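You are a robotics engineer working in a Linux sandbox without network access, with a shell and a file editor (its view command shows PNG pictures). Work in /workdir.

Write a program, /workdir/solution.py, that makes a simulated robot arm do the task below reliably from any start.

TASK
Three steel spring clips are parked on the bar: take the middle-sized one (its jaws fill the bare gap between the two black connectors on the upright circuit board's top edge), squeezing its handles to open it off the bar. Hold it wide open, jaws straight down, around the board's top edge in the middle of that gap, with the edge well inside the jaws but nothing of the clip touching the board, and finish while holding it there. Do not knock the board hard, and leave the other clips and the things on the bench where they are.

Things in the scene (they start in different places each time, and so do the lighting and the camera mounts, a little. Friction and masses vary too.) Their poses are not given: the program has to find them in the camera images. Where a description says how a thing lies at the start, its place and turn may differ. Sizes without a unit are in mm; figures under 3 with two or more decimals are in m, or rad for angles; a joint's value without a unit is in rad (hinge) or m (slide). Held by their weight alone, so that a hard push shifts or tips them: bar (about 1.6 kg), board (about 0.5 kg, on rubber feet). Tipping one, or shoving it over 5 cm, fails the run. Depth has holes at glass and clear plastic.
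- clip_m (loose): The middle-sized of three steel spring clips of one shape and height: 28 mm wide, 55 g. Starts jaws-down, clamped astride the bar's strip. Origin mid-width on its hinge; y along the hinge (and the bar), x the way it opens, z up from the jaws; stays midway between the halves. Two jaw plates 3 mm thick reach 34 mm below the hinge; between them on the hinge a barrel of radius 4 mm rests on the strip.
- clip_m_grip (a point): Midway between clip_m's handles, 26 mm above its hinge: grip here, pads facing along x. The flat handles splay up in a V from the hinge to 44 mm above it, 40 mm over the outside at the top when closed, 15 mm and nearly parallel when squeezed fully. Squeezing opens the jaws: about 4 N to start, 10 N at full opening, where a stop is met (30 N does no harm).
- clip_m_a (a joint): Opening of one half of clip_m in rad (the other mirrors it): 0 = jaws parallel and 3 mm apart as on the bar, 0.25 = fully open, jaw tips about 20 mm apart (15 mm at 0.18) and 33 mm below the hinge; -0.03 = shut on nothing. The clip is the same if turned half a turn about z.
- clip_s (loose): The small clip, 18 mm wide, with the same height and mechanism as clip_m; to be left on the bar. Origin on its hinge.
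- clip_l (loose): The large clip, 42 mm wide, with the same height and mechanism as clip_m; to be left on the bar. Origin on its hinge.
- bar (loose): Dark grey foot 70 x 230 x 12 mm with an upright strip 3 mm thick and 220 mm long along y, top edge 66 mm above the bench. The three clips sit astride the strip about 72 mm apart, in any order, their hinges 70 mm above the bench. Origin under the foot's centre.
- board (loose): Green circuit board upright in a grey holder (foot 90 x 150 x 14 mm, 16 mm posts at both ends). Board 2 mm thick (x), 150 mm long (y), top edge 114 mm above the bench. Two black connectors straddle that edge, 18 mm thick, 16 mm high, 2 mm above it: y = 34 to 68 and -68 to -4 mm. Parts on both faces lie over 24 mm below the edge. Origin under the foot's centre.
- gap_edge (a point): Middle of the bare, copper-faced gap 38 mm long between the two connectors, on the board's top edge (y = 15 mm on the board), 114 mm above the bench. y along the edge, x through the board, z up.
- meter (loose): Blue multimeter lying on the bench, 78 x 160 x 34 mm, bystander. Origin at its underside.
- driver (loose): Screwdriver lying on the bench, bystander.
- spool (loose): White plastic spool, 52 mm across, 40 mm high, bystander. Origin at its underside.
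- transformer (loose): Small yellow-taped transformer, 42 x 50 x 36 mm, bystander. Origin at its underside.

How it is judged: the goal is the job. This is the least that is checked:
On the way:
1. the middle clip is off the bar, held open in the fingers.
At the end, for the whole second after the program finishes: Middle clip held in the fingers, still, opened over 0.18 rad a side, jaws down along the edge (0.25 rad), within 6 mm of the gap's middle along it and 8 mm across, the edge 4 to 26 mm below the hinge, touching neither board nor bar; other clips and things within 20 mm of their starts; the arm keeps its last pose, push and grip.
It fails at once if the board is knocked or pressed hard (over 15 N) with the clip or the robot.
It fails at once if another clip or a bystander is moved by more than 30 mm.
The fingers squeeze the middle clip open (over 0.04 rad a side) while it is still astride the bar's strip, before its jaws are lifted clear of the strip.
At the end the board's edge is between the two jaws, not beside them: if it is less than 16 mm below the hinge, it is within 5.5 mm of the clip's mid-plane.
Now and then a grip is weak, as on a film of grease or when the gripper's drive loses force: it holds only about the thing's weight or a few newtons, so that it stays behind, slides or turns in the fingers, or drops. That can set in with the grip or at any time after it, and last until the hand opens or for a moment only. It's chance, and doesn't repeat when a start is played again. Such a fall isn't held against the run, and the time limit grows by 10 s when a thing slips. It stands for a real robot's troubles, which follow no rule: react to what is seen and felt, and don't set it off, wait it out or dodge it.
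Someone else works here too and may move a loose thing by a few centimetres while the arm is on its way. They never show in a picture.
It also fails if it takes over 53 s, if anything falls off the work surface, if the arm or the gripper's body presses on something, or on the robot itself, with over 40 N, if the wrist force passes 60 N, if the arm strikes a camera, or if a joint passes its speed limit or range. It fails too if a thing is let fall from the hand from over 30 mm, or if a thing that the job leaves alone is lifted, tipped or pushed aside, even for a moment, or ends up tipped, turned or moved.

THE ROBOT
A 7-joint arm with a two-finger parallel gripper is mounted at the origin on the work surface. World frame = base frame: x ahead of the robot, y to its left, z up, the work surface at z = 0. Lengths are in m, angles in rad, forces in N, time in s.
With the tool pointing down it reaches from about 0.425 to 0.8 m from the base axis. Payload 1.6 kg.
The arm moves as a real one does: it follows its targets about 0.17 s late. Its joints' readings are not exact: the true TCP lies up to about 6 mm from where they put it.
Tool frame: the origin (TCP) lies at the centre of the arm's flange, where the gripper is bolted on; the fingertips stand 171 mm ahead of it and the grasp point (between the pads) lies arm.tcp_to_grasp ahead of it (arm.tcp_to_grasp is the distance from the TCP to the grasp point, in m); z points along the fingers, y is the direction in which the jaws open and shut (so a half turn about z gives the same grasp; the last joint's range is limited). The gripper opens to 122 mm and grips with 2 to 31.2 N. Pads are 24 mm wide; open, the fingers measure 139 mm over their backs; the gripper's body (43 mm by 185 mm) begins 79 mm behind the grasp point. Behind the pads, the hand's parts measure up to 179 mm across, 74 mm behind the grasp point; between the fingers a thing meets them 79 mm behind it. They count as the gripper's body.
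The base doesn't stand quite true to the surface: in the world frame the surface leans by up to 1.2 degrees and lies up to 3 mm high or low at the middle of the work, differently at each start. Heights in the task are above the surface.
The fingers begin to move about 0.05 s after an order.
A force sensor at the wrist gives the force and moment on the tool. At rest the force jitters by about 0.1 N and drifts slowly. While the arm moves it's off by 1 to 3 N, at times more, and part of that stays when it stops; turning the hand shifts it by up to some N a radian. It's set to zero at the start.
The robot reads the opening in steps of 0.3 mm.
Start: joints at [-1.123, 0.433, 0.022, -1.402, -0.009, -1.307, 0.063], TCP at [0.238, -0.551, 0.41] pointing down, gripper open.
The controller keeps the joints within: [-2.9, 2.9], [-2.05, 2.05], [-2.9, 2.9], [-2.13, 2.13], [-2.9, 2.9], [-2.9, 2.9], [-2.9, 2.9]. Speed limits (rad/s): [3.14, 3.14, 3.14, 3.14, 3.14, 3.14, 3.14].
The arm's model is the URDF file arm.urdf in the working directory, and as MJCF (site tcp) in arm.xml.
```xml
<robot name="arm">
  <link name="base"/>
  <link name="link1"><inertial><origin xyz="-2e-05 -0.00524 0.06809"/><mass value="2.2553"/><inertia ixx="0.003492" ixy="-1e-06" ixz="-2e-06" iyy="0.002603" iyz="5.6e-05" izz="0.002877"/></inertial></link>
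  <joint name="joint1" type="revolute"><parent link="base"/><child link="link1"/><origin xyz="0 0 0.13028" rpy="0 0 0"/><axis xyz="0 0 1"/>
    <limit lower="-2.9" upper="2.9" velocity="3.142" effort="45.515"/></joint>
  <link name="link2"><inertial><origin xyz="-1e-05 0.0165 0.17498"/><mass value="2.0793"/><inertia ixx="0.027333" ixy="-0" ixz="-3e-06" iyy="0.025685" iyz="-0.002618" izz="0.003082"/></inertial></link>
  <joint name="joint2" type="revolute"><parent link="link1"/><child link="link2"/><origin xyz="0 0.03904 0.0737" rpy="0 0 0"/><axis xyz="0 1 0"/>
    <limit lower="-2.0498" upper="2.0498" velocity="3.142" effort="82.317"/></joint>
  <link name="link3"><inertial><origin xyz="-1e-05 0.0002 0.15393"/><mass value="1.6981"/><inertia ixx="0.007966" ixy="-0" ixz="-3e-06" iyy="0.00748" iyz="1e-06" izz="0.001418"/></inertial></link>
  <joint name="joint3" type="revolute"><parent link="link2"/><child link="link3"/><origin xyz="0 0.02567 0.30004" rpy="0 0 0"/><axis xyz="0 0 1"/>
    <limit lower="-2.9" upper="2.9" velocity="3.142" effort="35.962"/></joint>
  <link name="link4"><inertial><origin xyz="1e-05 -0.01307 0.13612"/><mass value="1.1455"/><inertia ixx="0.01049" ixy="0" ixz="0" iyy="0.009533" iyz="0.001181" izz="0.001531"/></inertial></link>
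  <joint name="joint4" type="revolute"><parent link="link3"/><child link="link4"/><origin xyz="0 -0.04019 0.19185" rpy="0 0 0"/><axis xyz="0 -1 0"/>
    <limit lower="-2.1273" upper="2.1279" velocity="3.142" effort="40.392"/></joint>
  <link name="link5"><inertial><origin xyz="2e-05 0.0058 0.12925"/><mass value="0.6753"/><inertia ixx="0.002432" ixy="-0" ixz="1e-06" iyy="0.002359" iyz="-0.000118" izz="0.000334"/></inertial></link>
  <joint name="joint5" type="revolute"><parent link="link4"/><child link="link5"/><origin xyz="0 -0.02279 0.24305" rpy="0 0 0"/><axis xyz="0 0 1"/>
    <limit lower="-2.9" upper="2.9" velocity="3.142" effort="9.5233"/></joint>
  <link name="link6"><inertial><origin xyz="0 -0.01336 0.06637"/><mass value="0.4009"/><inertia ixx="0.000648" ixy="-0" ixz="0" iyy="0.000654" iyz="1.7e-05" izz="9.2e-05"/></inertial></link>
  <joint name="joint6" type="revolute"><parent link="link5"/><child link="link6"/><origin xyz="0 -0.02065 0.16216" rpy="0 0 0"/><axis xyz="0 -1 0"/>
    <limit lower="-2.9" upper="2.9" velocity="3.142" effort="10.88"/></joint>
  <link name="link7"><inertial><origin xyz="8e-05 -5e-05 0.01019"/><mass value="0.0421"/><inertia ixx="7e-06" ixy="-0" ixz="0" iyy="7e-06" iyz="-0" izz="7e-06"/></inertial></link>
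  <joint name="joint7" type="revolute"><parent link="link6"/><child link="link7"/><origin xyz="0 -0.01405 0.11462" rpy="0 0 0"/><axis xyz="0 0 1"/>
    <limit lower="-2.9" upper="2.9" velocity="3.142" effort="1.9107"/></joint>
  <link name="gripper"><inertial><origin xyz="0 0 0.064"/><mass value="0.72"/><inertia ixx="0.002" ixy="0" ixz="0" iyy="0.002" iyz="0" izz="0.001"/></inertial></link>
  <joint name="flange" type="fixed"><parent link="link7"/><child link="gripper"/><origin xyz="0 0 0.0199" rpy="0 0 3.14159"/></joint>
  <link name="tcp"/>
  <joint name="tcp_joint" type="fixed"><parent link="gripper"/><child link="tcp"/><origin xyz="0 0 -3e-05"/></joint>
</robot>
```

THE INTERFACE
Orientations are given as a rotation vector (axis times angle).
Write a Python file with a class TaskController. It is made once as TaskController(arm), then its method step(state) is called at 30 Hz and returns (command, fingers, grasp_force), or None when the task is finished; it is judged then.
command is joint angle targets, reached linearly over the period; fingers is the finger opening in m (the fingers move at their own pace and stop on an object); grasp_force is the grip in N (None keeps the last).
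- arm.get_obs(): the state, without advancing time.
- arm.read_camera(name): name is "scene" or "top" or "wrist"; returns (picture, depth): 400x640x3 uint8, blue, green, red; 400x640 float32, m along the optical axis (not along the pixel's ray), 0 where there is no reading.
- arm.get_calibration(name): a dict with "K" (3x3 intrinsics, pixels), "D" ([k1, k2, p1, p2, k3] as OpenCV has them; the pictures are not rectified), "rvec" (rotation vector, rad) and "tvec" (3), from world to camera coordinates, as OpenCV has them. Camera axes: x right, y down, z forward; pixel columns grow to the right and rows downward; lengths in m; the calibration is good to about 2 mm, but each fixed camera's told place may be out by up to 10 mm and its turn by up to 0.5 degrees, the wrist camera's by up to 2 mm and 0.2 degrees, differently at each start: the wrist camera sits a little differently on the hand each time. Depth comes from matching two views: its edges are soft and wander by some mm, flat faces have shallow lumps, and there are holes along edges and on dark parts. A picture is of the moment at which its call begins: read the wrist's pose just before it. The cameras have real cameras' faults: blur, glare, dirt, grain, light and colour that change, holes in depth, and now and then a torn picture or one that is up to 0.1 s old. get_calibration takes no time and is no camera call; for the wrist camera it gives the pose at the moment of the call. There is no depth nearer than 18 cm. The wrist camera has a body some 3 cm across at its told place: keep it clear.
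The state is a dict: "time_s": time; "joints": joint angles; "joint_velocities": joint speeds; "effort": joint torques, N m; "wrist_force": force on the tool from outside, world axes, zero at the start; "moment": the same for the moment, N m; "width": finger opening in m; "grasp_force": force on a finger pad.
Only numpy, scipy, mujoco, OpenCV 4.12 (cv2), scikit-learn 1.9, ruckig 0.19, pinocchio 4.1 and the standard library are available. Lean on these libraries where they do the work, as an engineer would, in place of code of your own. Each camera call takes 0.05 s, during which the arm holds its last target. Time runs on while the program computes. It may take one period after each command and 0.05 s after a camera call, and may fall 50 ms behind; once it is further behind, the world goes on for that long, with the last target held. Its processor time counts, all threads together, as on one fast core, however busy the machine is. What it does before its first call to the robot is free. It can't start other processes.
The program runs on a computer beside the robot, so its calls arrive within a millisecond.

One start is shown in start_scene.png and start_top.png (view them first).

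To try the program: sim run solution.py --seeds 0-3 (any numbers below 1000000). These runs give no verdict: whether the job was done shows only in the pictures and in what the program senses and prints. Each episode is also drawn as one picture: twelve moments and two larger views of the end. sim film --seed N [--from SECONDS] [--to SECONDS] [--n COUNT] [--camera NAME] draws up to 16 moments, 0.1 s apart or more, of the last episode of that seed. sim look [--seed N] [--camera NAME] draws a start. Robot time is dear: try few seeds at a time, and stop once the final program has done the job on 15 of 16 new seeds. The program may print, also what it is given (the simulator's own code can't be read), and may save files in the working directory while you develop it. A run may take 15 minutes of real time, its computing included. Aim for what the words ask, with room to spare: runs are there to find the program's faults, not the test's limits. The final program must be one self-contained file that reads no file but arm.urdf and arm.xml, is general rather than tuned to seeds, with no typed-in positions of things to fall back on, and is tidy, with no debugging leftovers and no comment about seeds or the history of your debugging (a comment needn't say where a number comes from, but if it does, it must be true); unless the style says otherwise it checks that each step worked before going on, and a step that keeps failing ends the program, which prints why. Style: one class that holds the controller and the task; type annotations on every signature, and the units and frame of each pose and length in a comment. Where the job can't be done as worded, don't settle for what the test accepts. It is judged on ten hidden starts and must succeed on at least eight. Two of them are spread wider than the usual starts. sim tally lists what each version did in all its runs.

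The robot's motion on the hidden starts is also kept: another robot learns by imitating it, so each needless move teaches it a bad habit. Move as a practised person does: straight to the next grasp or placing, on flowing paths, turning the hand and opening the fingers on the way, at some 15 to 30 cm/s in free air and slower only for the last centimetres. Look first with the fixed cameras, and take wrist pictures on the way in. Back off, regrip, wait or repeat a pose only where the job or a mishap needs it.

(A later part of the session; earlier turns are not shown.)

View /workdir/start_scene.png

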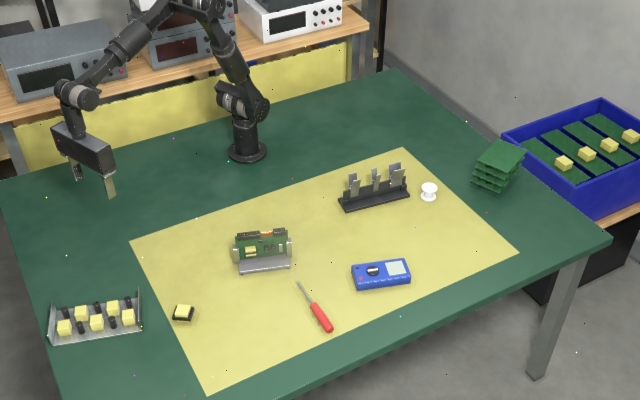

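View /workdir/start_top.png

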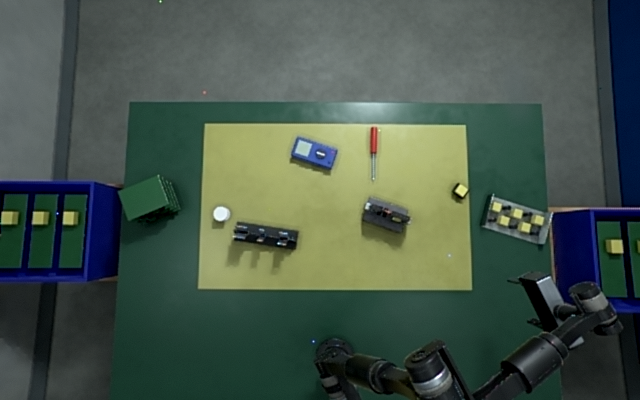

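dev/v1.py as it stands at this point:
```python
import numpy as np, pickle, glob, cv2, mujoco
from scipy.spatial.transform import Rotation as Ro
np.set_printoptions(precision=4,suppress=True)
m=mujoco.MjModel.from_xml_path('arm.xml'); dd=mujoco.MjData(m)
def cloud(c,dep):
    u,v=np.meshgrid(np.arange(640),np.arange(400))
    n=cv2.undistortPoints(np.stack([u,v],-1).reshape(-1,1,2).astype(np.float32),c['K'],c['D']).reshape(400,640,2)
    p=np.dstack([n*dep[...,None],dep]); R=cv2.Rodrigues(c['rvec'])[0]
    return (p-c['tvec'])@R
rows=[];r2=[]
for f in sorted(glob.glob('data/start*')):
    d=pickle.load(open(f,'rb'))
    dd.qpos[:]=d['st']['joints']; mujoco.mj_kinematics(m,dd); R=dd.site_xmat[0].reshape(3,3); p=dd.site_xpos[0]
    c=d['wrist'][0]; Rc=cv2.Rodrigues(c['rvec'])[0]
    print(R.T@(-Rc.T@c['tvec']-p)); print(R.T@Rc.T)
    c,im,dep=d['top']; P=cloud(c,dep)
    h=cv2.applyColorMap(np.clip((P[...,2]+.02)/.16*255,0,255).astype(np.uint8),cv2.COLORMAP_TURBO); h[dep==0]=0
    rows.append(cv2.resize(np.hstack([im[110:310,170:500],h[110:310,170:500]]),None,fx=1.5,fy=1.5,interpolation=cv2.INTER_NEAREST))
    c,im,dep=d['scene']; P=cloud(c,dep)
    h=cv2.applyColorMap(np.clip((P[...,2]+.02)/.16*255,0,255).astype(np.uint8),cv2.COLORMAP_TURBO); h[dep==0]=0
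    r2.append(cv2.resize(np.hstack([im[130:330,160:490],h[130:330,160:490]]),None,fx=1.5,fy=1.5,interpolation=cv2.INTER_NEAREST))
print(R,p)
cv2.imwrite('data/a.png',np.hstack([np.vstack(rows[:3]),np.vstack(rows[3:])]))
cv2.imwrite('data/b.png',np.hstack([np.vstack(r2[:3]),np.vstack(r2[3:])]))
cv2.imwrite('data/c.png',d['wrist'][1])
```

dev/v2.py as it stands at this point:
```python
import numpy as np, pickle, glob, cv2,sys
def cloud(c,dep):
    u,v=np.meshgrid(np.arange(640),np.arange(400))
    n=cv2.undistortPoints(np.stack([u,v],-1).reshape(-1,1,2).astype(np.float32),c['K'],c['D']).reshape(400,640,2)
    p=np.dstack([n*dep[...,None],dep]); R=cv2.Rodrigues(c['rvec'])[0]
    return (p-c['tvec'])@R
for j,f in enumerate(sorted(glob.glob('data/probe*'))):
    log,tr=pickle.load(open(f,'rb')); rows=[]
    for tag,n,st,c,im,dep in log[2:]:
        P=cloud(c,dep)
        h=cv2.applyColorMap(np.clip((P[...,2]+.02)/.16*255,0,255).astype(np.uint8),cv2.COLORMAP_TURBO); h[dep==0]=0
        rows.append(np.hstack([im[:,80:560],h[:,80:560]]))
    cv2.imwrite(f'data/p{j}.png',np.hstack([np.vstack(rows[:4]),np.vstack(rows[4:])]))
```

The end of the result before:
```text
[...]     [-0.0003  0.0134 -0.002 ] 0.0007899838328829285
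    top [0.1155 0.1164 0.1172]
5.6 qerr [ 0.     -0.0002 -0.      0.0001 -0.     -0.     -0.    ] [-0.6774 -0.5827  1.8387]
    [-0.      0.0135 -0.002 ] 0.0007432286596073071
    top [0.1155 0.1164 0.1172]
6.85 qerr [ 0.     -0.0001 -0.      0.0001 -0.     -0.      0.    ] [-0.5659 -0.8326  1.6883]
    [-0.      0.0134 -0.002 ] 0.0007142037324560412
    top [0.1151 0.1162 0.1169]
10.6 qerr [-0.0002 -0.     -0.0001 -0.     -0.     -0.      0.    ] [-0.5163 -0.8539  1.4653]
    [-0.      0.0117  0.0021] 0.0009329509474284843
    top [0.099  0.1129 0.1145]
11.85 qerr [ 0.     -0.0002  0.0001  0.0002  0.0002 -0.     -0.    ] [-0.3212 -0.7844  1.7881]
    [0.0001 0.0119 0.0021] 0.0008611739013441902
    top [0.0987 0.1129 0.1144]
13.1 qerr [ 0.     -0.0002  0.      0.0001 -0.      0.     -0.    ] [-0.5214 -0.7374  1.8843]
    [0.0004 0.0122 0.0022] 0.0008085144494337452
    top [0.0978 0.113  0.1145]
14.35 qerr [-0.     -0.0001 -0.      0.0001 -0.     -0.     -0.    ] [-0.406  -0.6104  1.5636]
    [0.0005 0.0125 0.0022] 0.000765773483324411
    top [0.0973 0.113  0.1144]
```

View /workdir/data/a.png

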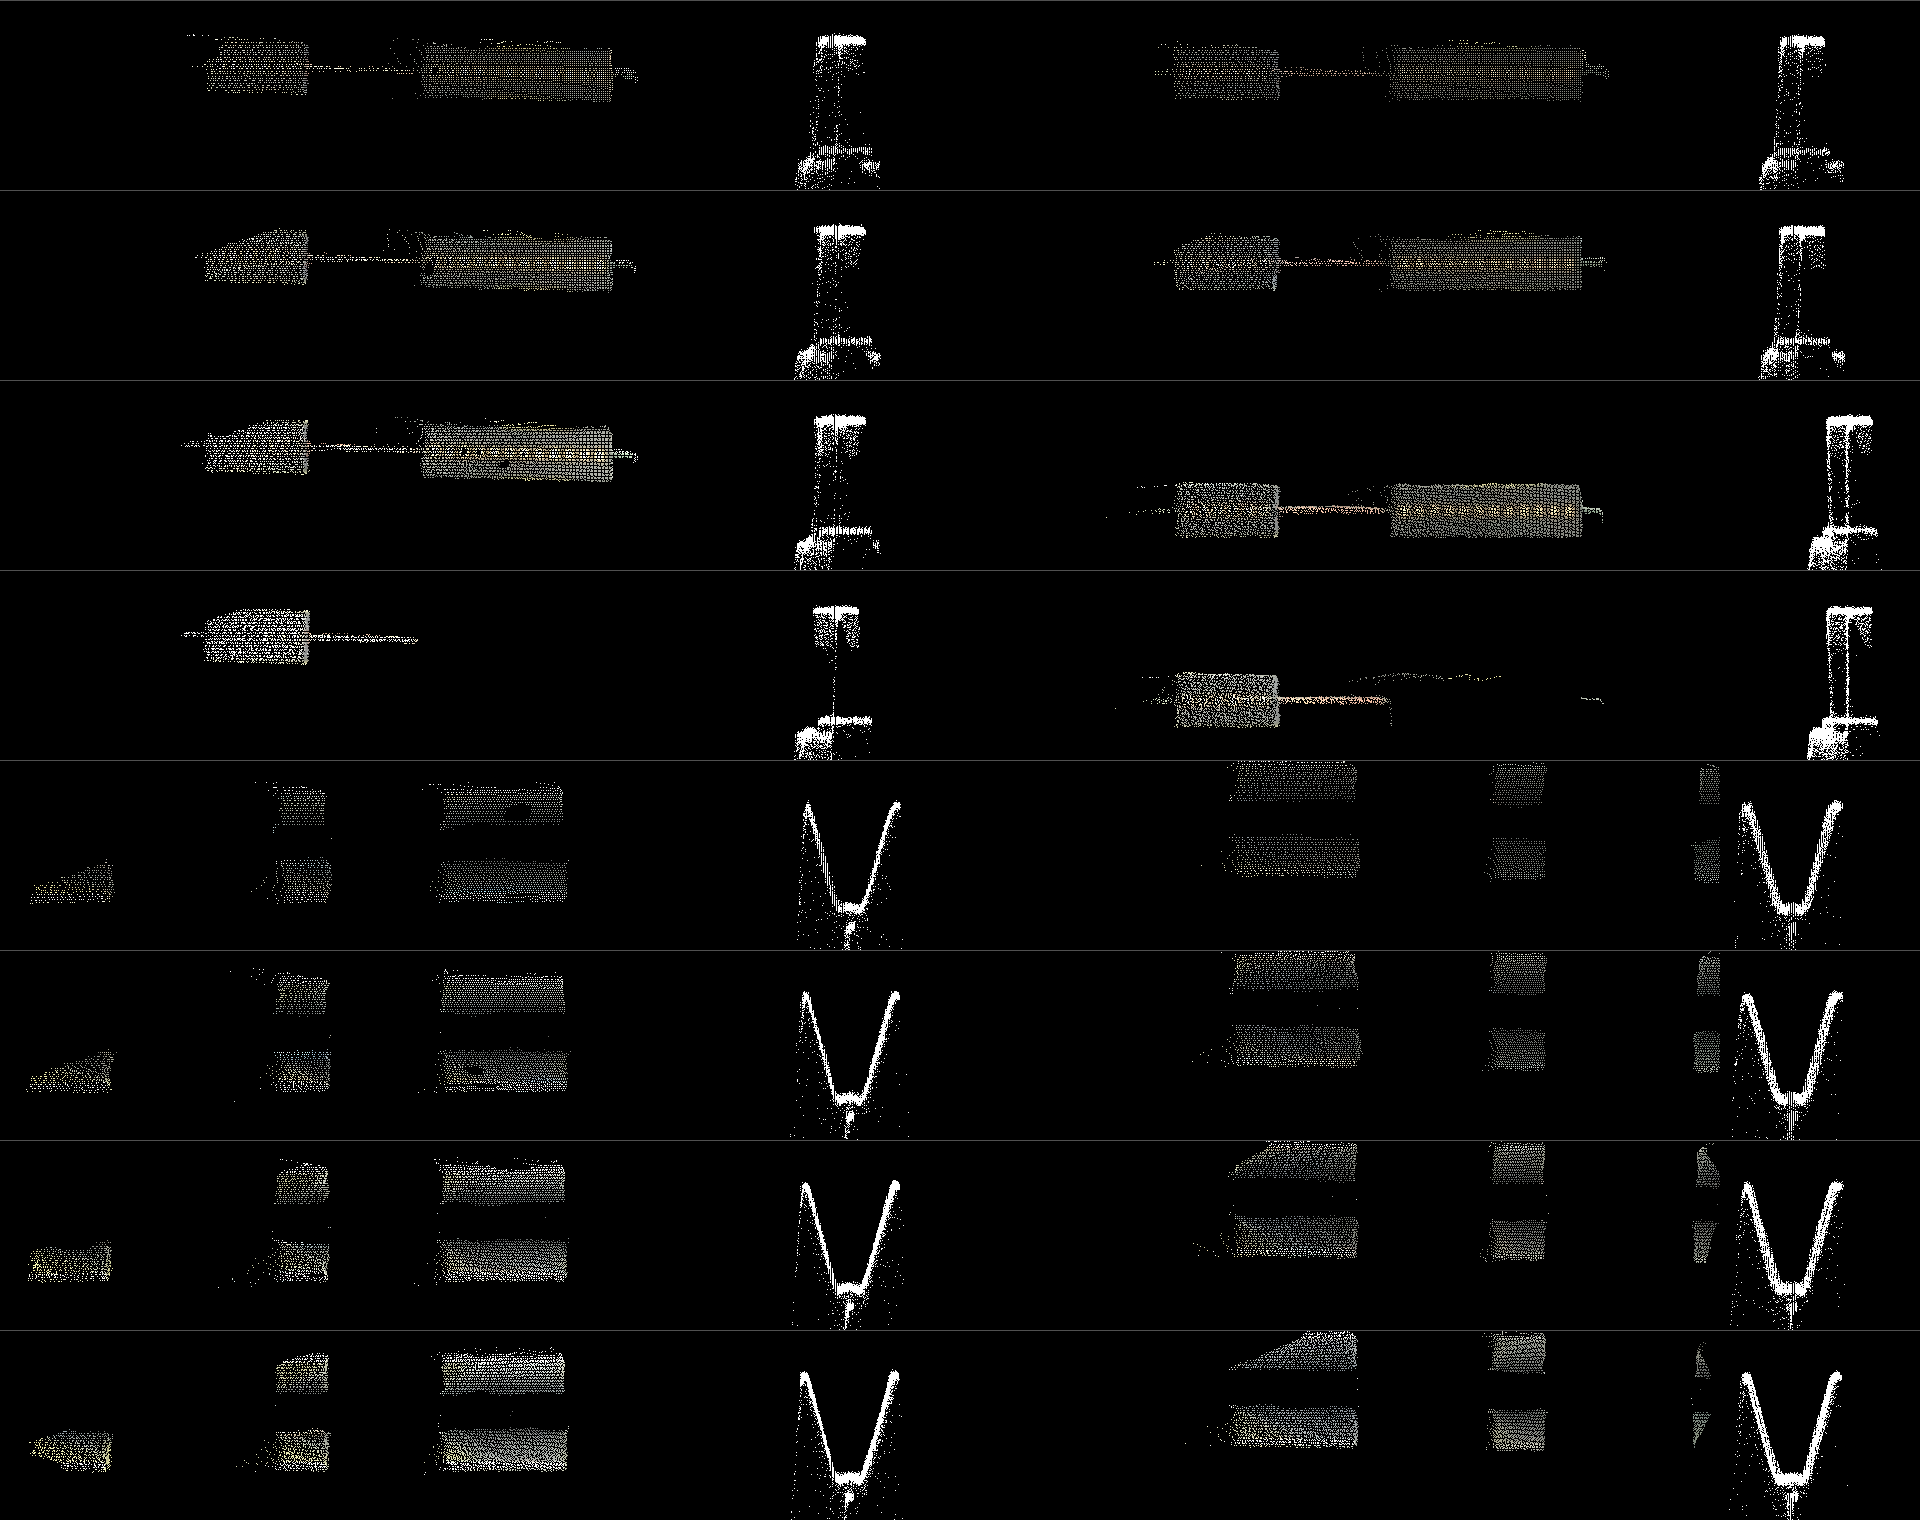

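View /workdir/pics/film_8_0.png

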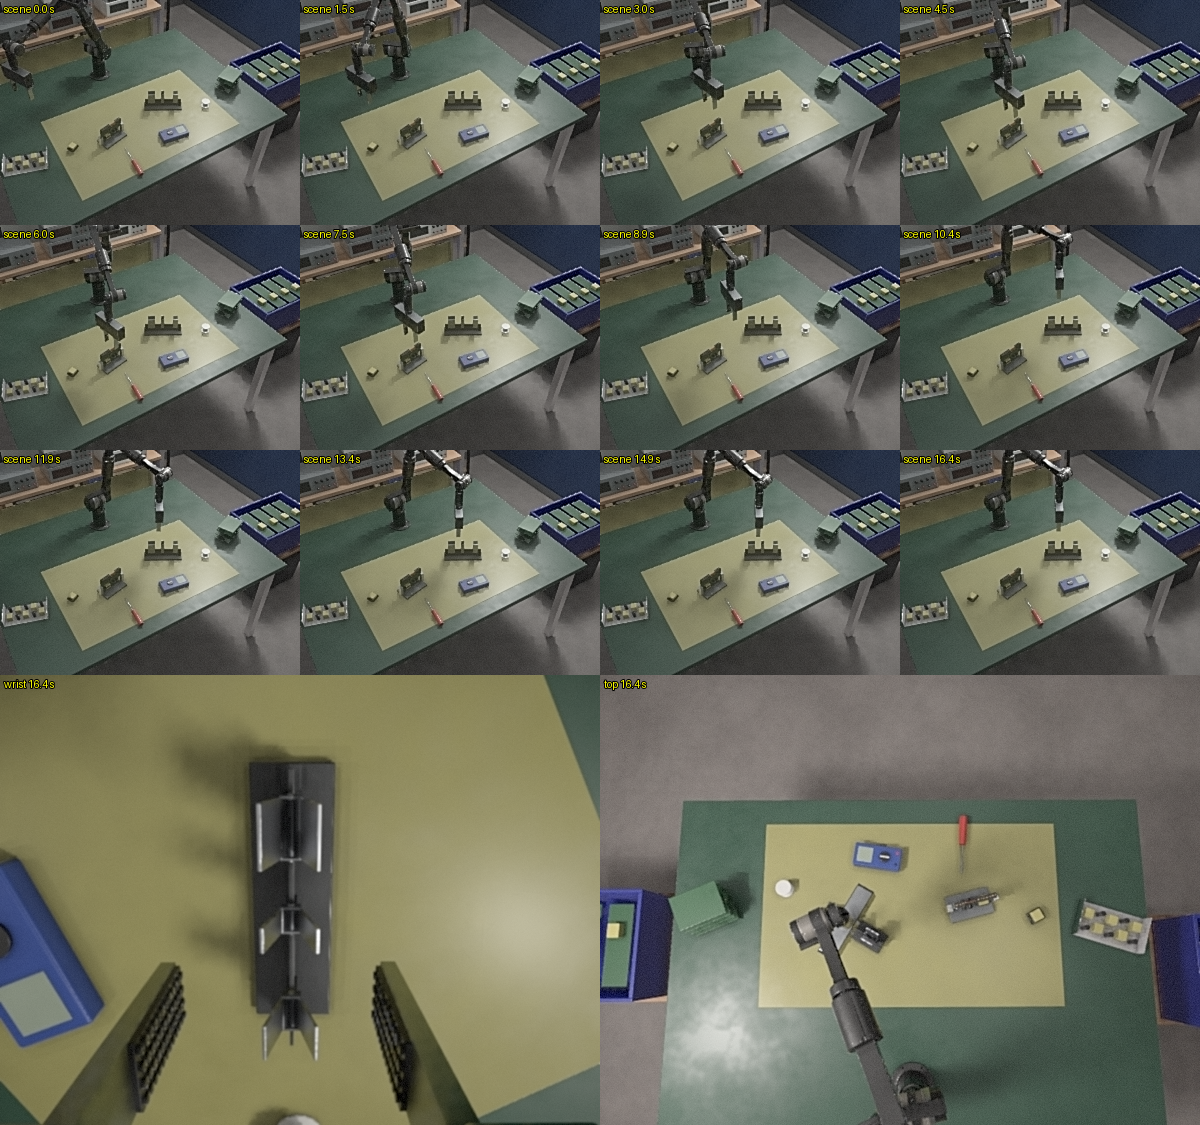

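```bash
cd /workdir; cat > solution.py <<'E'
"""Take the middle spring clip off the bar and hold it open around the board's top edge.

Units are m, rad, s and N. Frames:
  world   the robot's base frame.
  bench   z along the work surface's normal, z = 0 on it, x and y as near to the world's as can be.
  tool    origin at the grasp point, z along the fingers, y the way they open.
A `spot` is (x, y, yaw) in the bench frame, yaw being the heading of the thing's long side.
A `pose` is (x, y, z, yaw, lean x, lean y) of the tool in the world: pointing down, its x axis
heading `yaw`, then turned by the small rotation vector (lean x, lean y, 0).
"""
from __future__ import annotations

from pathlib import Path
from types import SimpleNamespace
from typing import Any, Callable, Generator, Optional

import cv2
import mujoco
import numpy as np
import ruckig
from scipy import ndimage
from scipy.interpolate import BSpline
from scipy.spatial.transform import Rotation

Array = np.ndarray
Steps = Generator[None, None, Any]  # yields once per control period

PERIOD = 1 / 30  # s
CAMERA_TIME = 0.05  # s

# Lengths in m; heights are above the bench.
CLIP_WIDTHS = np.array([0.018, 0.028, 0.042])
CLIP_PITCH = 0.072
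HINGE_HEIGHT = 0.070
GRIP_ABOVE_HINGE = 0.026
EDGE_HEIGHT = 0.114
CONNECTOR_HEIGHT = 0.116
CONNECTORS = ((0.019, 0.053), (-0.083, -0.019))  # along the edge, from the gap's middle
CONNECTOR_THICKNESS = 0.018
EDGE_BELOW_HINGE = 0.018
CRUISE_HEIGHT = 0.24  # of the grasp point

FAST, SLOW = 0.28, 0.06  # m/s
GRIP_FORCE = 28.0  # N


class TaskController:
    def __init__(self, arm: Any) -> None:
        cv2.setNumThreads(1)
        folder = Path(__file__).parent if Path(__file__).with_name("arm.xml").exists() else Path()
        self.model = mujoco.MjModel.from_xml_path(str(folder / "arm.xml"))
        self.data = mujoco.MjData(self.model)
        self.arm = arm
        self.tcp_to_grasp = float(arm.tcp_to_grasp)  # m
        self.state: dict = {}
        self.joints = np.zeros(7)  # commanded, rad
        self.pose = np.zeros(6)  # commanded pose
        self.fingers = 0.122  # commanded opening, m
        self.task = self.run()

    def step(self, state: dict) -> Optional[tuple[Array, float, float]]:
        self.state = state
        try:
            next(self.task)
        except StopIteration:
            return None
        except RuntimeError as reason:
            print(f"Giving up: {reason}")
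            return None
        return self.joints.copy(), self.fingers, GRIP_FORCE

    # ---------------------------------------------------------------- task

    def run(self) -> Steps:
        self.joints = np.array(self.state["joints"])
        self.pose = self.pose_of(self.forward(self.joints))
        self.survey()
        goal = self.pose_over(self.bench, self.clip, HINGE_HEIGHT + GRIP_ABOVE_HINGE)
        self.fingers = 0.1
        yield from self.travel(goal, 0.0, self.sight_clip, 0.05, 0.06)
        self.fingers = 0.0
        for i in range(40):
            yield
        self.look("wrist")
        goal = self.pose_over(self.bench, self.gap, EDGE_HEIGHT + EDGE_BELOW_HINGE + GRIP_ABOVE_HINGE)
        yield from self.travel(goal, 0.085, self.sight_gap, 0.04, 0.0)
        for i in range(15):
            yield
        self.look("wrist")

    def sight_clip(self, goal: Array) -> Optional[Array]:
        view = self.look("wrist")
        spot = self.find_clip(view, self.clip) if view else None
        if spot is None:
            return None
        self.clip = spot
        return self.pose_over(view.bench, spot, HINGE_HEIGHT + GRIP_ABOVE_HINGE, goal[3])

    def sight_gap(self, goal: Array) -> Optional[Array]:
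        view = self.look("wrist")
        spot = self.find_gap(view, self.gap) if view else None
        if spot is None:
            return None
        self.gap = spot
        return self.pose_over(view.bench, spot, EDGE_HEIGHT + EDGE_BELOW_HINGE + GRIP_ABOVE_HINGE, goal[3])

    # ---------------------------------------------------------------- motion

    def forward(self, joints: Array) -> Array:
        """The 4x4 transform from the tool frame to the world at these joint angles."""
        self.data.qpos[:] = joints
        mujoco.mj_kinematics(self.model, self.data)
        tool = np.eye(4)
        tool[:3, :3] = self.data.site_xmat[0].reshape(3, 3)
        tool[:3, 3] = self.data.site_xpos[0] + tool[:3, 2] * self.tcp_to_grasp
        return tool

    @staticmethod
    def pose_of(tool: Array) -> Array:
        """The pose of a tool-to-world transform."""
        yaw = np.arctan2(tool[1, 0], tool[0, 0])
        return np.array([*tool[:3, 3], yaw, tool[1, 2], -tool[0, 2]])

    def command(self, pose: Array) -> None:
        """Set the joint targets for a pose, by damped least squares from the last targets."""
        turn = Rotation.from_rotvec([pose[4], pose[5], 0]) * Rotation.from_euler("xz", [np.pi, pose[3]])
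        joints, jacobian = self.joints.copy(), np.zeros((6, 7))
        for _ in range(3):
            tool = self.forward(joints)
            mujoco.mj_comPos(self.model, self.data)
            mujoco.mj_jac(self.model, self.data, jacobian[:3], jacobian[3:], tool[:3, 3].copy(),
                          self.model.site_bodyid[0])
            error = np.r_[pose[:3] - tool[:3, 3], (turn * Rotation.from_matrix(tool[:3, :3].T)).as_rotvec()]
            joints += jacobian.T @ np.linalg.solve(jacobian @ jacobian.T + 1e-4 * np.eye(6), error)
            joints = np.clip(joints, *(self.model.jnt_range + [0.03, -0.03]).T)
        self.joints, self.pose = joints, pose.copy()

    def pose_over(self, bench: Array, spot: Array, height: float, near: Optional[float] = None) -> Array:
        """The pose square to the bench, `height` over a spot, its yaw the half turn closest to `near`."""
        point = bench[:3, :3] @ [spot[0], spot[1], height] + bench[:3, 3]
        if near is None:
            bearing = np.arctan2(point[1], point[0])
            near = np.clip(self.pose[3], bearing - 1.05, bearing + 1.05)
        yaw = near + (spot[2] - near + np.pi / 2) % np.pi - np.pi / 2
        return np.array([*point, yaw, -bench[1, 2], bench[0, 2]])

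    @staticmethod
    def up(pose: Array) -> Array:
        """The change of pose per metre of rise along the tool's axis."""
        return np.array([pose[5], -pose[4], 1, 0, 0, 0])

    @staticmethod
    def profile(speed: list[float], acceleration: list[float]) -> ruckig.InputParameter:
        """A jerk-limited motion at rest at zero, with these limits."""
        motion = ruckig.InputParameter(len(speed))
        motion.current_position = motion.target_position = [0.0] * len(speed)
        motion.max_velocity, motion.max_acceleration = speed, acceleration
        motion.max_jerk = [6 * a for a in acceleration]
        return motion

    @staticmethod
    def advance(motion: ruckig.InputParameter, seconds: float) -> Array:
        """Move a profile on towards its target and return its position."""
        plan = ruckig.Trajectory(motion.degrees_of_freedom)
        ruckig.Ruckig(motion.degrees_of_freedom).calculate(motion, plan)
        motion.current_position, motion.current_velocity, motion.current_acceleration = plan.at_time(seconds)
        return np.array(motion.current_position)

    def travel(self, goal: Array, lift: float, sight: Callable, gate: float, fingers: float) -> Steps:
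        start = self.pose.copy()
        cruise = goal + self.up(goal) * (CRUISE_HEIGHT - goal[2])
        low = goal + self.up(goal) * gate
        if lift:
            head = [start, start + self.up(start) * lift / 2, start + self.up(start) * lift, start + self.up(start) * (CRUISE_HEIGHT - start[2])]
        else:
            head = [start]
        a = head[-1]
        reach = np.linalg.norm((cruise - a)[:2])
        f = min(0.08 / reach, 0.35)
        before = cruise + (a - cruise) * f
        before[3:] = cruise[3:]
        nodes = np.array(head + [a + (cruise - a) * f, before, cruise, low + (cruise - low) * 0.4, low, goal])
        knots = np.r_[0, 0, 0, np.linspace(0, 1, len(nodes) - 2), 1, 1, 1]
        path = BSpline(knots, nodes, 3)(np.linspace(0, 1, 400))
        arc = np.r_[0, np.cumsum(np.linalg.norm(np.diff(path[:, :4], axis=0) * [1, 1, 1, 0.15], axis=1))]
        progress = self.profile([FAST], [0.6])
        shift = self.profile([0.15] * 3 + [0.6, 0.1, 0.1], [0.6] * 3 + [2.0, 0.4, 0.4])
        aim, seen, done, clock, last_look, sure = goal, [], 0.0, self.state["time_s"], -1.0, False
        while done < arc[-1] - 1e-5:
            left = arc[-1] - done
            now = self.state["time_s"]
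            if left < 0.3 and left > gate - 0.01 and now - last_look > 0.17:
                last_look = now
                found = sight(aim)
                now = self.arm.get_obs()["time_s"]
                if found is not None:
                    seen.append(found)
                    aim = found
                    shift.target_position = list(aim - goal)
                    tool = self.forward(self.state["joints"])
                    sure = len(seen) > 1 and np.linalg.norm(seen[-1][:2] - seen[-2][:2]) < 0.002 and np.linalg.norm(tool[:2, 3] - aim[:2]) < 0.01
                print(f"{now:.2f} left {left:.3f}", None if found is None else np.round(found, 4), sure)
            if now - clock > 12:
                raise RuntimeError("not seen")
            if sure:
                self.fingers = fingers
            progress.target_position = [arc[-1] - (0 if sure else gate)]
            progress.max_velocity = [float(np.interp(left, [gate, 0.2], [SLOW, FAST]))]
            dt = PERIOD + now - self.state["time_s"]
            done = self.advance(progress, dt)[0]
            self.command(np.array([np.interp(done, arc, column) for column in path.T]) + self.advance(shift, dt))
            yield

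    # ---------------------------------------------------------------- seeing

    def look(self, name: str) -> Optional[SimpleNamespace]:
        """One rectified picture, with each pixel's point in the bench frame (NaN without depth).

        `bench` takes bench to world coordinates, `projection` (3x4) bench coordinates to pixels.
        """
        joints = self.arm.get_obs()["joints"]
        calibration = self.arm.get_calibration(name)
        picture, depth = self.arm.read_camera(name)
        return self.digest(joints, calibration, picture, depth)

    def digest(self, joints: Array, calibration: dict, picture: Array, depth: Array) -> Optional[SimpleNamespace]:
        matrix = np.asarray(calibration["K"])
        if np.any(calibration["D"]):
            maps = cv2.initUndistortRectifyMap(matrix, np.asarray(calibration["D"]), None, matrix,
                                               depth.shape[::-1], cv2.CV_32FC1)
            picture, depth = (cv2.remap(image, *maps, cv2.INTER_NEAREST) for image in (picture, depth))
        depth = np.where(depth > 0, depth, np.nan).astype(np.float32)
        rows, columns = np.ogrid[:depth.shape[0], :depth.shape[1]]
        points = cv2.merge([((columns - matrix[0, 2]) / matrix[0, 0]).astype(np.float32) * depth,
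                            ((rows - matrix[1, 2]) / matrix[1, 1]).astype(np.float32) * depth, depth])
        to_camera = np.eye(4)
        to_camera[:3, :3] = cv2.Rodrigues(np.asarray(calibration["rvec"]))[0]
        to_camera[:3, 3] = calibration["tvec"]
        bench = self.fit_bench(cv2.transform(points[::6, ::6], np.linalg.inv(to_camera)[:3]).reshape(-1, 3))
        if bench is None:
            return None
        return SimpleNamespace(picture=picture, depth=depth, bench=bench, tool=self.forward(joints),
                               projection=matrix @ (to_camera @ bench)[:3],
                               points=cv2.transform(points, np.linalg.inv(to_camera @ bench)[:3]))

    @staticmethod
    def fit_bench(points: Array) -> Optional[Array]:
        """The bench-to-world transform, from world points most of which lie on the surface."""
        points = points[(np.abs(points[:, 2]) < 0.05) & (np.hypot(points[:, 0], points[:, 1]) < 0.9)]
        if len(points) < 300:
            return None
        design = np.c_[points[:, :2], np.ones(len(points))]
        error = points[:, 2] - np.median(points[:, 2])
        for _ in range(5):
            kept = np.abs(error) < 3 * np.median(np.abs(error))
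            plane = np.linalg.lstsq(design[kept], points[kept, 2], rcond=None)[0]
            error = points[:, 2] - design @ plane
        bench = np.eye(4)
        bench[:3, :3] = Rotation.from_rotvec([plane[1], -plane[0], 0]).as_matrix()
        bench[2, 3] = plane[2]
        return bench

    @staticmethod
    def frame(spot: Array, height: float = 0.0) -> Array:
        """The 4x4 transform to the bench frame from the frame at `height` over a spot, x along its yaw."""
        cos, sin = np.cos(spot[2]), np.sin(spot[2])
        return np.array([[cos, -sin, 0, spot[0]], [sin, cos, 0, spot[1]], [0, 0, 1, height], [0, 0, 0, 1]])

    def local(self, points: Array, spot: Array) -> Array:
        """Bench points as (along, across, height) about a spot."""
        frame = self.frame(spot)
        return (points - frame[:3, 3]) @ frame[:3, :3]

    def match(self, view: SimpleNamespace, labels: Array, height: float, boxes: list[tuple], spot: Array,
              reach: float, turns: Array, cell: float) -> tuple[float, Array]:
        """Best fit, within `reach` of a spot, of an outline at `height` over the bench.

        `labels` is +1 for pixels that end at that height, -1 for those that pass it, 0 if unknown.
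        `boxes` are (from, to, half width, weight), later ones painted over earlier ones.
        Returns the agreeing area in m^2 and the outline's spot.
        """
        long, wide = (int(max(abs(v) for box in boxes for v in box[part]) / cell) + 1
                      for part in (slice(0, 2), slice(2, 3)))
        across, along = (axis * cell for axis in np.ogrid[-wide:wide + 1, -long:long + 1])
        template = np.zeros((2 * wide + 1, 2 * long + 1), np.float32)
        for start, end, half, weight in boxes:
            cover = (np.clip(np.minimum(along - start, end - along) / cell + 0.5, 0, 1)
                     * np.clip((half - np.abs(across)) / cell + 0.5, 0, 1))
            template += (cover * (weight - template)).astype(np.float32)
        steps = int(reach / cell)
        grid = np.array([[cell, 0, -(long + steps) * cell], [0, cell, -(wide + steps) * cell], [0, 0, 0], [0, 0, 1]])
        best = (-np.inf, spot)
        for turn in turns:
            frame = self.frame(spot + [0, 0, turn], height)
            plan = cv2.warpPerspective(labels, view.projection @ frame @ grid,
                                       (2 * (long + steps) + 1, 2 * (wide + steps) + 1),
                                       flags=cv2.INTER_LINEAR | cv2.WARP_INVERSE_MAP)
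            _, score, _, place = cv2.minMaxLoc(cv2.matchTemplate(plan, template, cv2.TM_CCORR))
            if score * cell ** 2 > best[0]:
                centre = frame[:2, :2] @ (np.array(place) - steps) * cell + spot[:2]
                best = (score * cell ** 2, np.array([*centre, spot[2] + turn]))
        return best

    def survey(self) -> None:
        """Find the middle clip and the gap roughly, with the fixed cameras."""
        self.survey2(self.look("top"), self.look("scene"))

    def survey2(self, top: SimpleNamespace, scene: SimpleNamespace) -> None:
        heights = top.points[..., 2]
        labels = np.nan_to_num(np.where(heights > 0.15, -1, np.clip((heights - 0.055) / 0.02, -1, 1))).astype(np.float32)
        bar_boxes = [(-0.12, 0.12, 0.045, -0.3), (-0.1, 0.1, 0.025, 0)] + [
            (s - 0.014, s + 0.014, 0.018, 1) for s in (-CLIP_PITCH, 0, CLIP_PITCH)] + [
            (s - 0.008, s + 0.008, 0.025, -1) for s in (-CLIP_PITCH / 2, CLIP_PITCH / 2)]
        board_boxes = [(-0.095, 0.095, 0.04, -0.3), (-0.08, 0.08, 0.016, 0), (-0.068, 0.068, 0.009, 1)]
        middle, coarse, fine = np.array([0.6, 0, 0]), np.arange(0, np.pi, 0.13), np.linspace(-0.09, 0.09, 7)
        found = []
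        for boxes, height in ((bar_boxes, 0.095), (board_boxes, CONNECTOR_HEIGHT)):
            _, spot = self.match(top, labels, height, boxes, middle, 0.45, coarse, 0.006)
            score, spot = self.match(top, labels, height, boxes, spot, 0.015, fine, 0.002)
            found.append(spot)
            print(round(score * 1e6), spot)
        bar, board = found
        shares = np.zeros(3)
        for view in (top, scene):
            points = self.local(view.points[view.points[..., 2] > 0.078], bar)
            points = points[(np.abs(points[:, 1]) < 0.045) & (points[:, 2] < 0.135)]
            counts = np.histogram(points[:, 0], np.arange(-1.5, 2) * CLIP_PITCH)[0]
            shares += counts / max(counts.sum(), 1)
            print(counts)
        slot = np.argsort(shares)[1] - 1
        self.clip = np.array([*(self.frame(bar) @ [slot * CLIP_PITCH, 0, 0, 1])[:2], bar[2]])
        gaps = []
        for turn in (0, np.pi):
            spot = np.array([*(self.frame(board + [0, 0, turn]) @ [0.015, 0, 0, 1])[:2], board[2] + turn])
            gaps.append(self.match(top, labels, CONNECTOR_HEIGHT, self.connector_boxes(), spot, 0.008, np.zeros(1), 0.002))
        print(gaps)
        self.gap = max(gaps, key=lambda fit: fit[0])[1]
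        self.bench = top.bench

    @staticmethod
    def connector_boxes() -> list[tuple]:
        """The outline of the connectors' tops about the gap's middle, for `match`."""
        return [(-0.095, 0.065, 0.02, -1), (-0.09, 0.06, 0.002, 0)] + [
            (start, end, CONNECTOR_THICKNESS / 2, 1) for start, end in CONNECTORS]

    def find_gap(self, view: SimpleNamespace, guess: Array) -> Optional[Array]:
        """The spot of the gap's middle in a wrist view, searched for around a guess."""
        rise = view.points[..., 2] - CONNECTOR_HEIGHT
        labels = (np.abs(rise) < 0.004).astype(np.float32) - (rise < -0.008)
        boxes = self.connector_boxes()
        turns = np.linspace(-0.24, 0.24, 7)
        _, spot = self.match(view, labels, CONNECTOR_HEIGHT, boxes, guess, 0.08, np.r_[turns, turns + np.pi], 0.003)
        _, spot = self.match(view, labels, CONNECTOR_HEIGHT, boxes, spot, 0.005, np.linspace(-0.06, 0.06, 7), 0.001)
        score, spot = self.match(view, labels, CONNECTOR_HEIGHT, boxes, spot, 0.0016, np.linspace(-0.012, 0.012, 5), 0.0005)
        points = self.local(view.points[labels > 0], spot)
        points = points[np.abs(points[:, 1]) < CONNECTOR_THICKNESS / 2]
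        # A connector's end must have been seen on either side of the gap.
        ends = [np.sum(np.abs(points[:, 0] - side * 0.024) < 0.005) for side in (-1, 1)]
        print('   gap', round(score * 1e6), ends, spot)
        return spot if score > 0.002 and min(ends) > 25 else None

    def find_clip(self, view: SimpleNamespace, guess: Array) -> Optional[Array]:
        """The spot of the middle clip on the bar in a wrist view, searched for around a guess."""
        heights = view.points[..., 2]
        smooth = cv2.morphologyEx(np.nan_to_num(view.depth), cv2.MORPH_GRADIENT, np.ones((1, 3), np.uint8)) < 0.015
        band = (heights > 0.082) & (heights < 0.109)
        points = self.local(view.points[band], guess)
        points = points[(np.abs(points[:, 0]) < 0.22) & (np.abs(points[:, 1]) < 0.11)]
        if len(points) < 150:
            return None
        # Each point of a handle's inner face votes for the two places the strip could be.
        few = points[::len(points) // 1500 + 1]
        bins, best = np.arange(-0.09, 0.09, 0.0015), (0.0, 0.0, 0.0)
        for turn in np.arange(-0.3, 0.3, 0.015):
            across = few[:, 1] * np.cos(turn) - few[:, 0] * np.sin(turn)
            votes = [np.convolve(np.histogram(across + side * self.splay(few[:, 2]), len(bins), (-0.09, 0.09))[0], [1, 1, 1], "same")
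                     for side in (-1, 1)]
            both = np.sqrt(votes[0] * votes[1])
            best = max(best, (both.max(), turn, bins[both.argmax()] + 0.00075))
        _, turn, offset = best
        line = np.array([*(self.frame(guess + [0, 0, turn]) @ [0, offset, 0, 1])[:2], guess[2] + turn])
        for tolerance in (0.004, 0.003, 0.002):
            points = self.local(view.points[band], line)
            error = np.abs(points[:, 1]) - self.splay(points[:, 2])
            kept = (np.abs(error) < tolerance) & (np.abs(points[:, 0]) < 0.22)
            points, error, sides = points[kept], error[kept], np.sign(points[kept, 1])
            if min(np.sum(sides > 0), np.sum(sides < 0)) < 50:
                return None
            offset, turn, extra = np.linalg.lstsq(np.c_[sides, sides * points[:, 0], np.ones(len(sides))], error, rcond=None)[0]
            line = np.array([*(self.frame(line) @ [0, offset, 0, 1])[:2], line[2] + turn])
        counts = ndimage.uniform_filter1d(np.histogram(points[:, 0], 440, (-0.22, 0.22))[0].astype(float), 3)
        runs = ndimage.label(ndimage.binary_closing(counts > 0.25 * np.percentile(counts[counts > 0], 85), np.ones(5)))[0]
        clips = []
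        for (run,) in ndimage.find_objects(runs):
            along = points[:, 0][np.abs(points[:, 0] - ((run.start + run.stop) / 2000 - 0.22)) < (run.stop - run.start) / 2000 + 0.001]
            low, high = np.percentile(along, [4, 96])
            centre, width = (low + high) / 2, (high - low) / 0.92
            whole = all(self.see_through(view, line, centre + side * (width / 2 + 0.004)) for side in (-1, 1))
            clips.append((centre, width, whole))
        print('   clips', np.round(clips, 4).tolist(), round(extra, 4), np.polyfit(points[:, 2] - HINGE_HEIGHT, np.abs(points[:, 1]), 1))
        middle = [centre for centre, width, whole in clips if whole and abs(width - CLIP_WIDTHS[1]) < 0.0045]
        if len(middle) != 1:
            return None
        return np.array([*(self.frame(line) @ [middle[0], 0, 0, 1])[:2], line[2]])

    @staticmethod
    def splay(height: Array) -> Array:
        """Distance from a parked clip's mid-plane to its handle's inner face, at a height over the bench."""
        return 0.003 + 0.32 * (height - HINGE_HEIGHT)

    def see_through(self, view: SimpleNamespace, line: Array, along: float) -> bool:
        """Whether the camera sees past the place where handles would be, this far along the bar's line."""
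        heights = np.tile(np.linspace(0.085, 0.108, 8), 2)
        probes = np.c_[np.full(16, along), np.repeat([-1, 1], 8) * (self.splay(heights) + 0.001), heights, np.ones(16)]
        pixels = probes @ (view.projection @ self.frame(line)).T
        depths = ndimage.map_coordinates(view.depth, (pixels[:, 1::-1] / pixels[:, 2:]).T, order=0, cval=np.nan)
        return np.sum(depths > pixels[:, 2] + 0.008) >= 4
E
cat > dev/off.py <<'E'
import sys; sys.path.insert(0,'/workdir')
import numpy as np, pickle, glob, time, types, solution as S
np.set_printoptions(precision=4,suppress=True,linewidth=200)
c=S.TaskController(types.SimpleNamespace(tcp_to_grasp=.1597))
for f in sorted(glob.glob('data/start*')):
    d=pickle.load(open(f,'rb')); t=time.process_time(); print('--')
    c.survey2(*[c.digest(d['st']['joints'],*d[n]) for n in('top','scene')]); print(c.clip,time.process_time()-t)
for f in sorted(glob.glob('data/probe*')):
    log,tr=pickle.load(open(f,'rb')); print('=====')
    c.survey2(*[c.digest(l[2]['joints'],*l[3:]) for l in log[:2]]); print(c.clip,c.gap)
    for i,l in enumerate(log[2:]):
        t=time.process_time(); v=c.digest(l[2]['joints'],*l[3:]); t1=time.process_time()
        print(c.find_gap(v,c.gap) if i<4 else c.find_clip(v,c.clip), t1-t, time.process_time()-t1)
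E
python3 dev/off.py
```

```text
--
6737 [0.5072 0.1936 1.04  ]
4852 [ 0.5746 -0.1922  1.79  ]
[67 19 45]
[170  20  61]
[(0.0030007224121093748, array([ 0.5746, -0.183 ,  1.79  ])), (0.00248557080078125, array([ 0.5807, -0.2103,  4.9316]))]
[0.5437 0.2557 1.04  ] 0.24923022300000008
--
6682 [ 0.5788 -0.163   2.05  ]
4856 [0.5923 0.2455 1.46  ]
[25 42 61]
[ 43  96 116]
[(0.0028571674804687497, array([0.5949, 0.2684, 1.46  ])), (0.0025577509765625, array([0.5915, 0.2385, 4.6016]))]
[ 0.5788 -0.163   2.05  ] 0.12034682299999977
--
6429 [ 0.5249 -0.1299  1.66  ]
4532 [0.5411 0.2508 1.2   ]
[16 72 46]
[ 54 185  96]
[(0.0034901608886718748, array([0.5479, 0.2685, 1.2   ])), (0.00294527099609375, array([0.5385, 0.2443, 4.3416]))]
[ 0.5185 -0.0581  1.66  ] 0.12095102300000038
--
6779 [0.5931 0.1619 1.1   ]
4847 [ 0.5635 -0.0898  1.07  ]
[51 16 57]
[ 83  47 161]
[(0.002679435791015625, array([ 0.5686, -0.0846,  1.07  ])), (0.0023935598144531247, array([ 0.5619, -0.0969,  4.2116]))]
[0.5605 0.0977 1.1   ] 0.11678471099999976
--
6616 [0.4936 0.2457 1.1   ]
4754 [ 0.4497 -0.2055  1.23  ]
[69 24 37]
[132  30  64]
[(0.0030301936035156247, array([ 0.452 , -0.1989,  1.23  ])), (0.0025460856933593747, array([ 0.4473, -0.2121,  4.3716]))]
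[0.5263 0.3098 1.1   ] 0.12204463399999987
--
6886 [ 0.3913 -0.1537  1.33  ]
4836 [0.6188 0.1583 1.07  ]
[46 79 24]
[ 79 141  38]
[(0.002921388427734375, array([0.6299, 0.1785, 1.07  ])), (0.002674119873046875, array([0.6172, 0.1512, 4.2116]))]
[ 0.3741 -0.2236  1.33  ] 0.12610807700000004
=====
6737 [0.5072 0.1936 1.04  ]
4852 [ 0.5746 -0.1922  1.79  ]
[67 19 45]
[169  20  52]
[(0.0030007224121093748, array([ 0.5746, -0.183 ,  1.79  ])), (0.00248557080078125, array([ 0.5807, -0.2103,  4.9316]))]
[0.5437 0.2557 1.04  ] [ 0.5746 -0.183   1.79  ]
   gap 3672 [np.int64(293), np.int64(260)] [ 0.5673 -0.1872  1.804 ]
[ 0.5673 -0.1872  1.804 ] 0.010552326 0.050211631999999895
   gap 3179 [np.int64(398), np.int64(415)] [ 0.5668 -0.1873  1.816 ]
[ 0.5668 -0.1873  1.816 ] 0.010224355000000074 0.05314855399999985
   gap 2740 [np.int64(0), np.int64(0)] [ 0.6288 -0.1938  4.7836]
None 0.01062484500000016 0.051551642999999814
   gap 2676 [np.int64(0), np.int64(0)] [ 0.6285 -0.2153  4.8996]
None 0.009794835000000113 0.04949225199999985
   clips [[-0.15, 0.0402, 1.0], [-0.0838, 0.0167, 1.0], [-0.0112, 0.0171, 0.0]] 0.0005 [0.2744 0.0048]
None 0.010194064999999863 0.0388613069999999
   clips [[-0.1499, 0.0408, 1.0], [-0.0832, 0.017, 1.0], [-0.0106, 0.0161, 0.0]] 0.0008 [0.2788 0.0048]
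None 0.01010956399999996 0.03876604799999983
   clips [[-0.1502, 0.0406, 1.0], [-0.0829, 0.0171, 1.0], [-0.0059, 0.0265, 0.0]] 0.0007 [0.2837 0.0047]
None 0.01030357500000001 0.03965683799999997
   clips [[-0.1502, 0.0411, 1.0], [-0.0829, 0.0168, 0.0], [-0.0062, 0.0247, 0.0]] 0.0008 [0.2823 0.0048]
None 0.009436625000000198 0.04083886700000017
=====
6779 [0.5931 0.1619 1.1   ]
4847 [ 0.5635 -0.0898  1.07  ]
[51 16 57]
[ 85  41 162]
[(0.002679435791015625, array([ 0.5686, -0.0846,  1.07  ])), (0.0023935598144531247, array([ 0.5619, -0.0969,  4.2116]))]
[0.5605 0.0977 1.1   ] [ 0.5686 -0.0846  1.07  ]
   gap 3714 [np.int64(299), np.int64(276)] [ 0.5619 -0.0855  1.07  ]
[ 0.5619 -0.0855  1.07  ] 0.010831774999999766 0.04793045100000004
   gap 3369 [np.int64(436), np.int64(398)] [ 0.5619 -0.0855  1.07  ]
[ 0.5619 -0.0855  1.07  ] 0.009923664000000443 0.04465909999999962
   gap 3380 [np.int64(617), np.int64(595)] [ 0.5783 -0.094   1.07  ]
[ 0.5783 -0.094   1.07  ] 0.010229774000000802 0.04515357999999914
   gap 2652 [np.int64(0), np.int64(0)] [ 0.487  -0.0617  1.358 ]
None 0.009820674000000196 0.044504080999999474
   clips [[-0.0032, 0.0197, 0.0], [0.0659, 0.0165, 1.0], [0.1397, 0.0411, 1.0]] 0.0005 [0.2815 0.0045]
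None 0.008540223999999874 0.03295129500000016
   clips [[0.001, 0.0127, 0.0], [0.0659, 0.0166, 1.0], [0.14, 0.0413, 1.0]] 0.0007 [0.2804 0.0048]
None 0.00873595400000049 0.039724987999999684
   clips [[0.0043, 0.006, 0.0], [0.0661, 0.0168, 1.0], [0.1395, 0.0397, 1.0]] 0.0009 [0.2778 0.005 ]
None 0.009455724000000387 0.03979247799999985
   clips [[0.0057, 0.0041, 0.0], [0.0661, 0.0173, 1.0], [0.1392, 0.0394, 0.0]] 0.001 [0.2763 0.0051]
None 0.008930254000000026 0.038266777000000474
```

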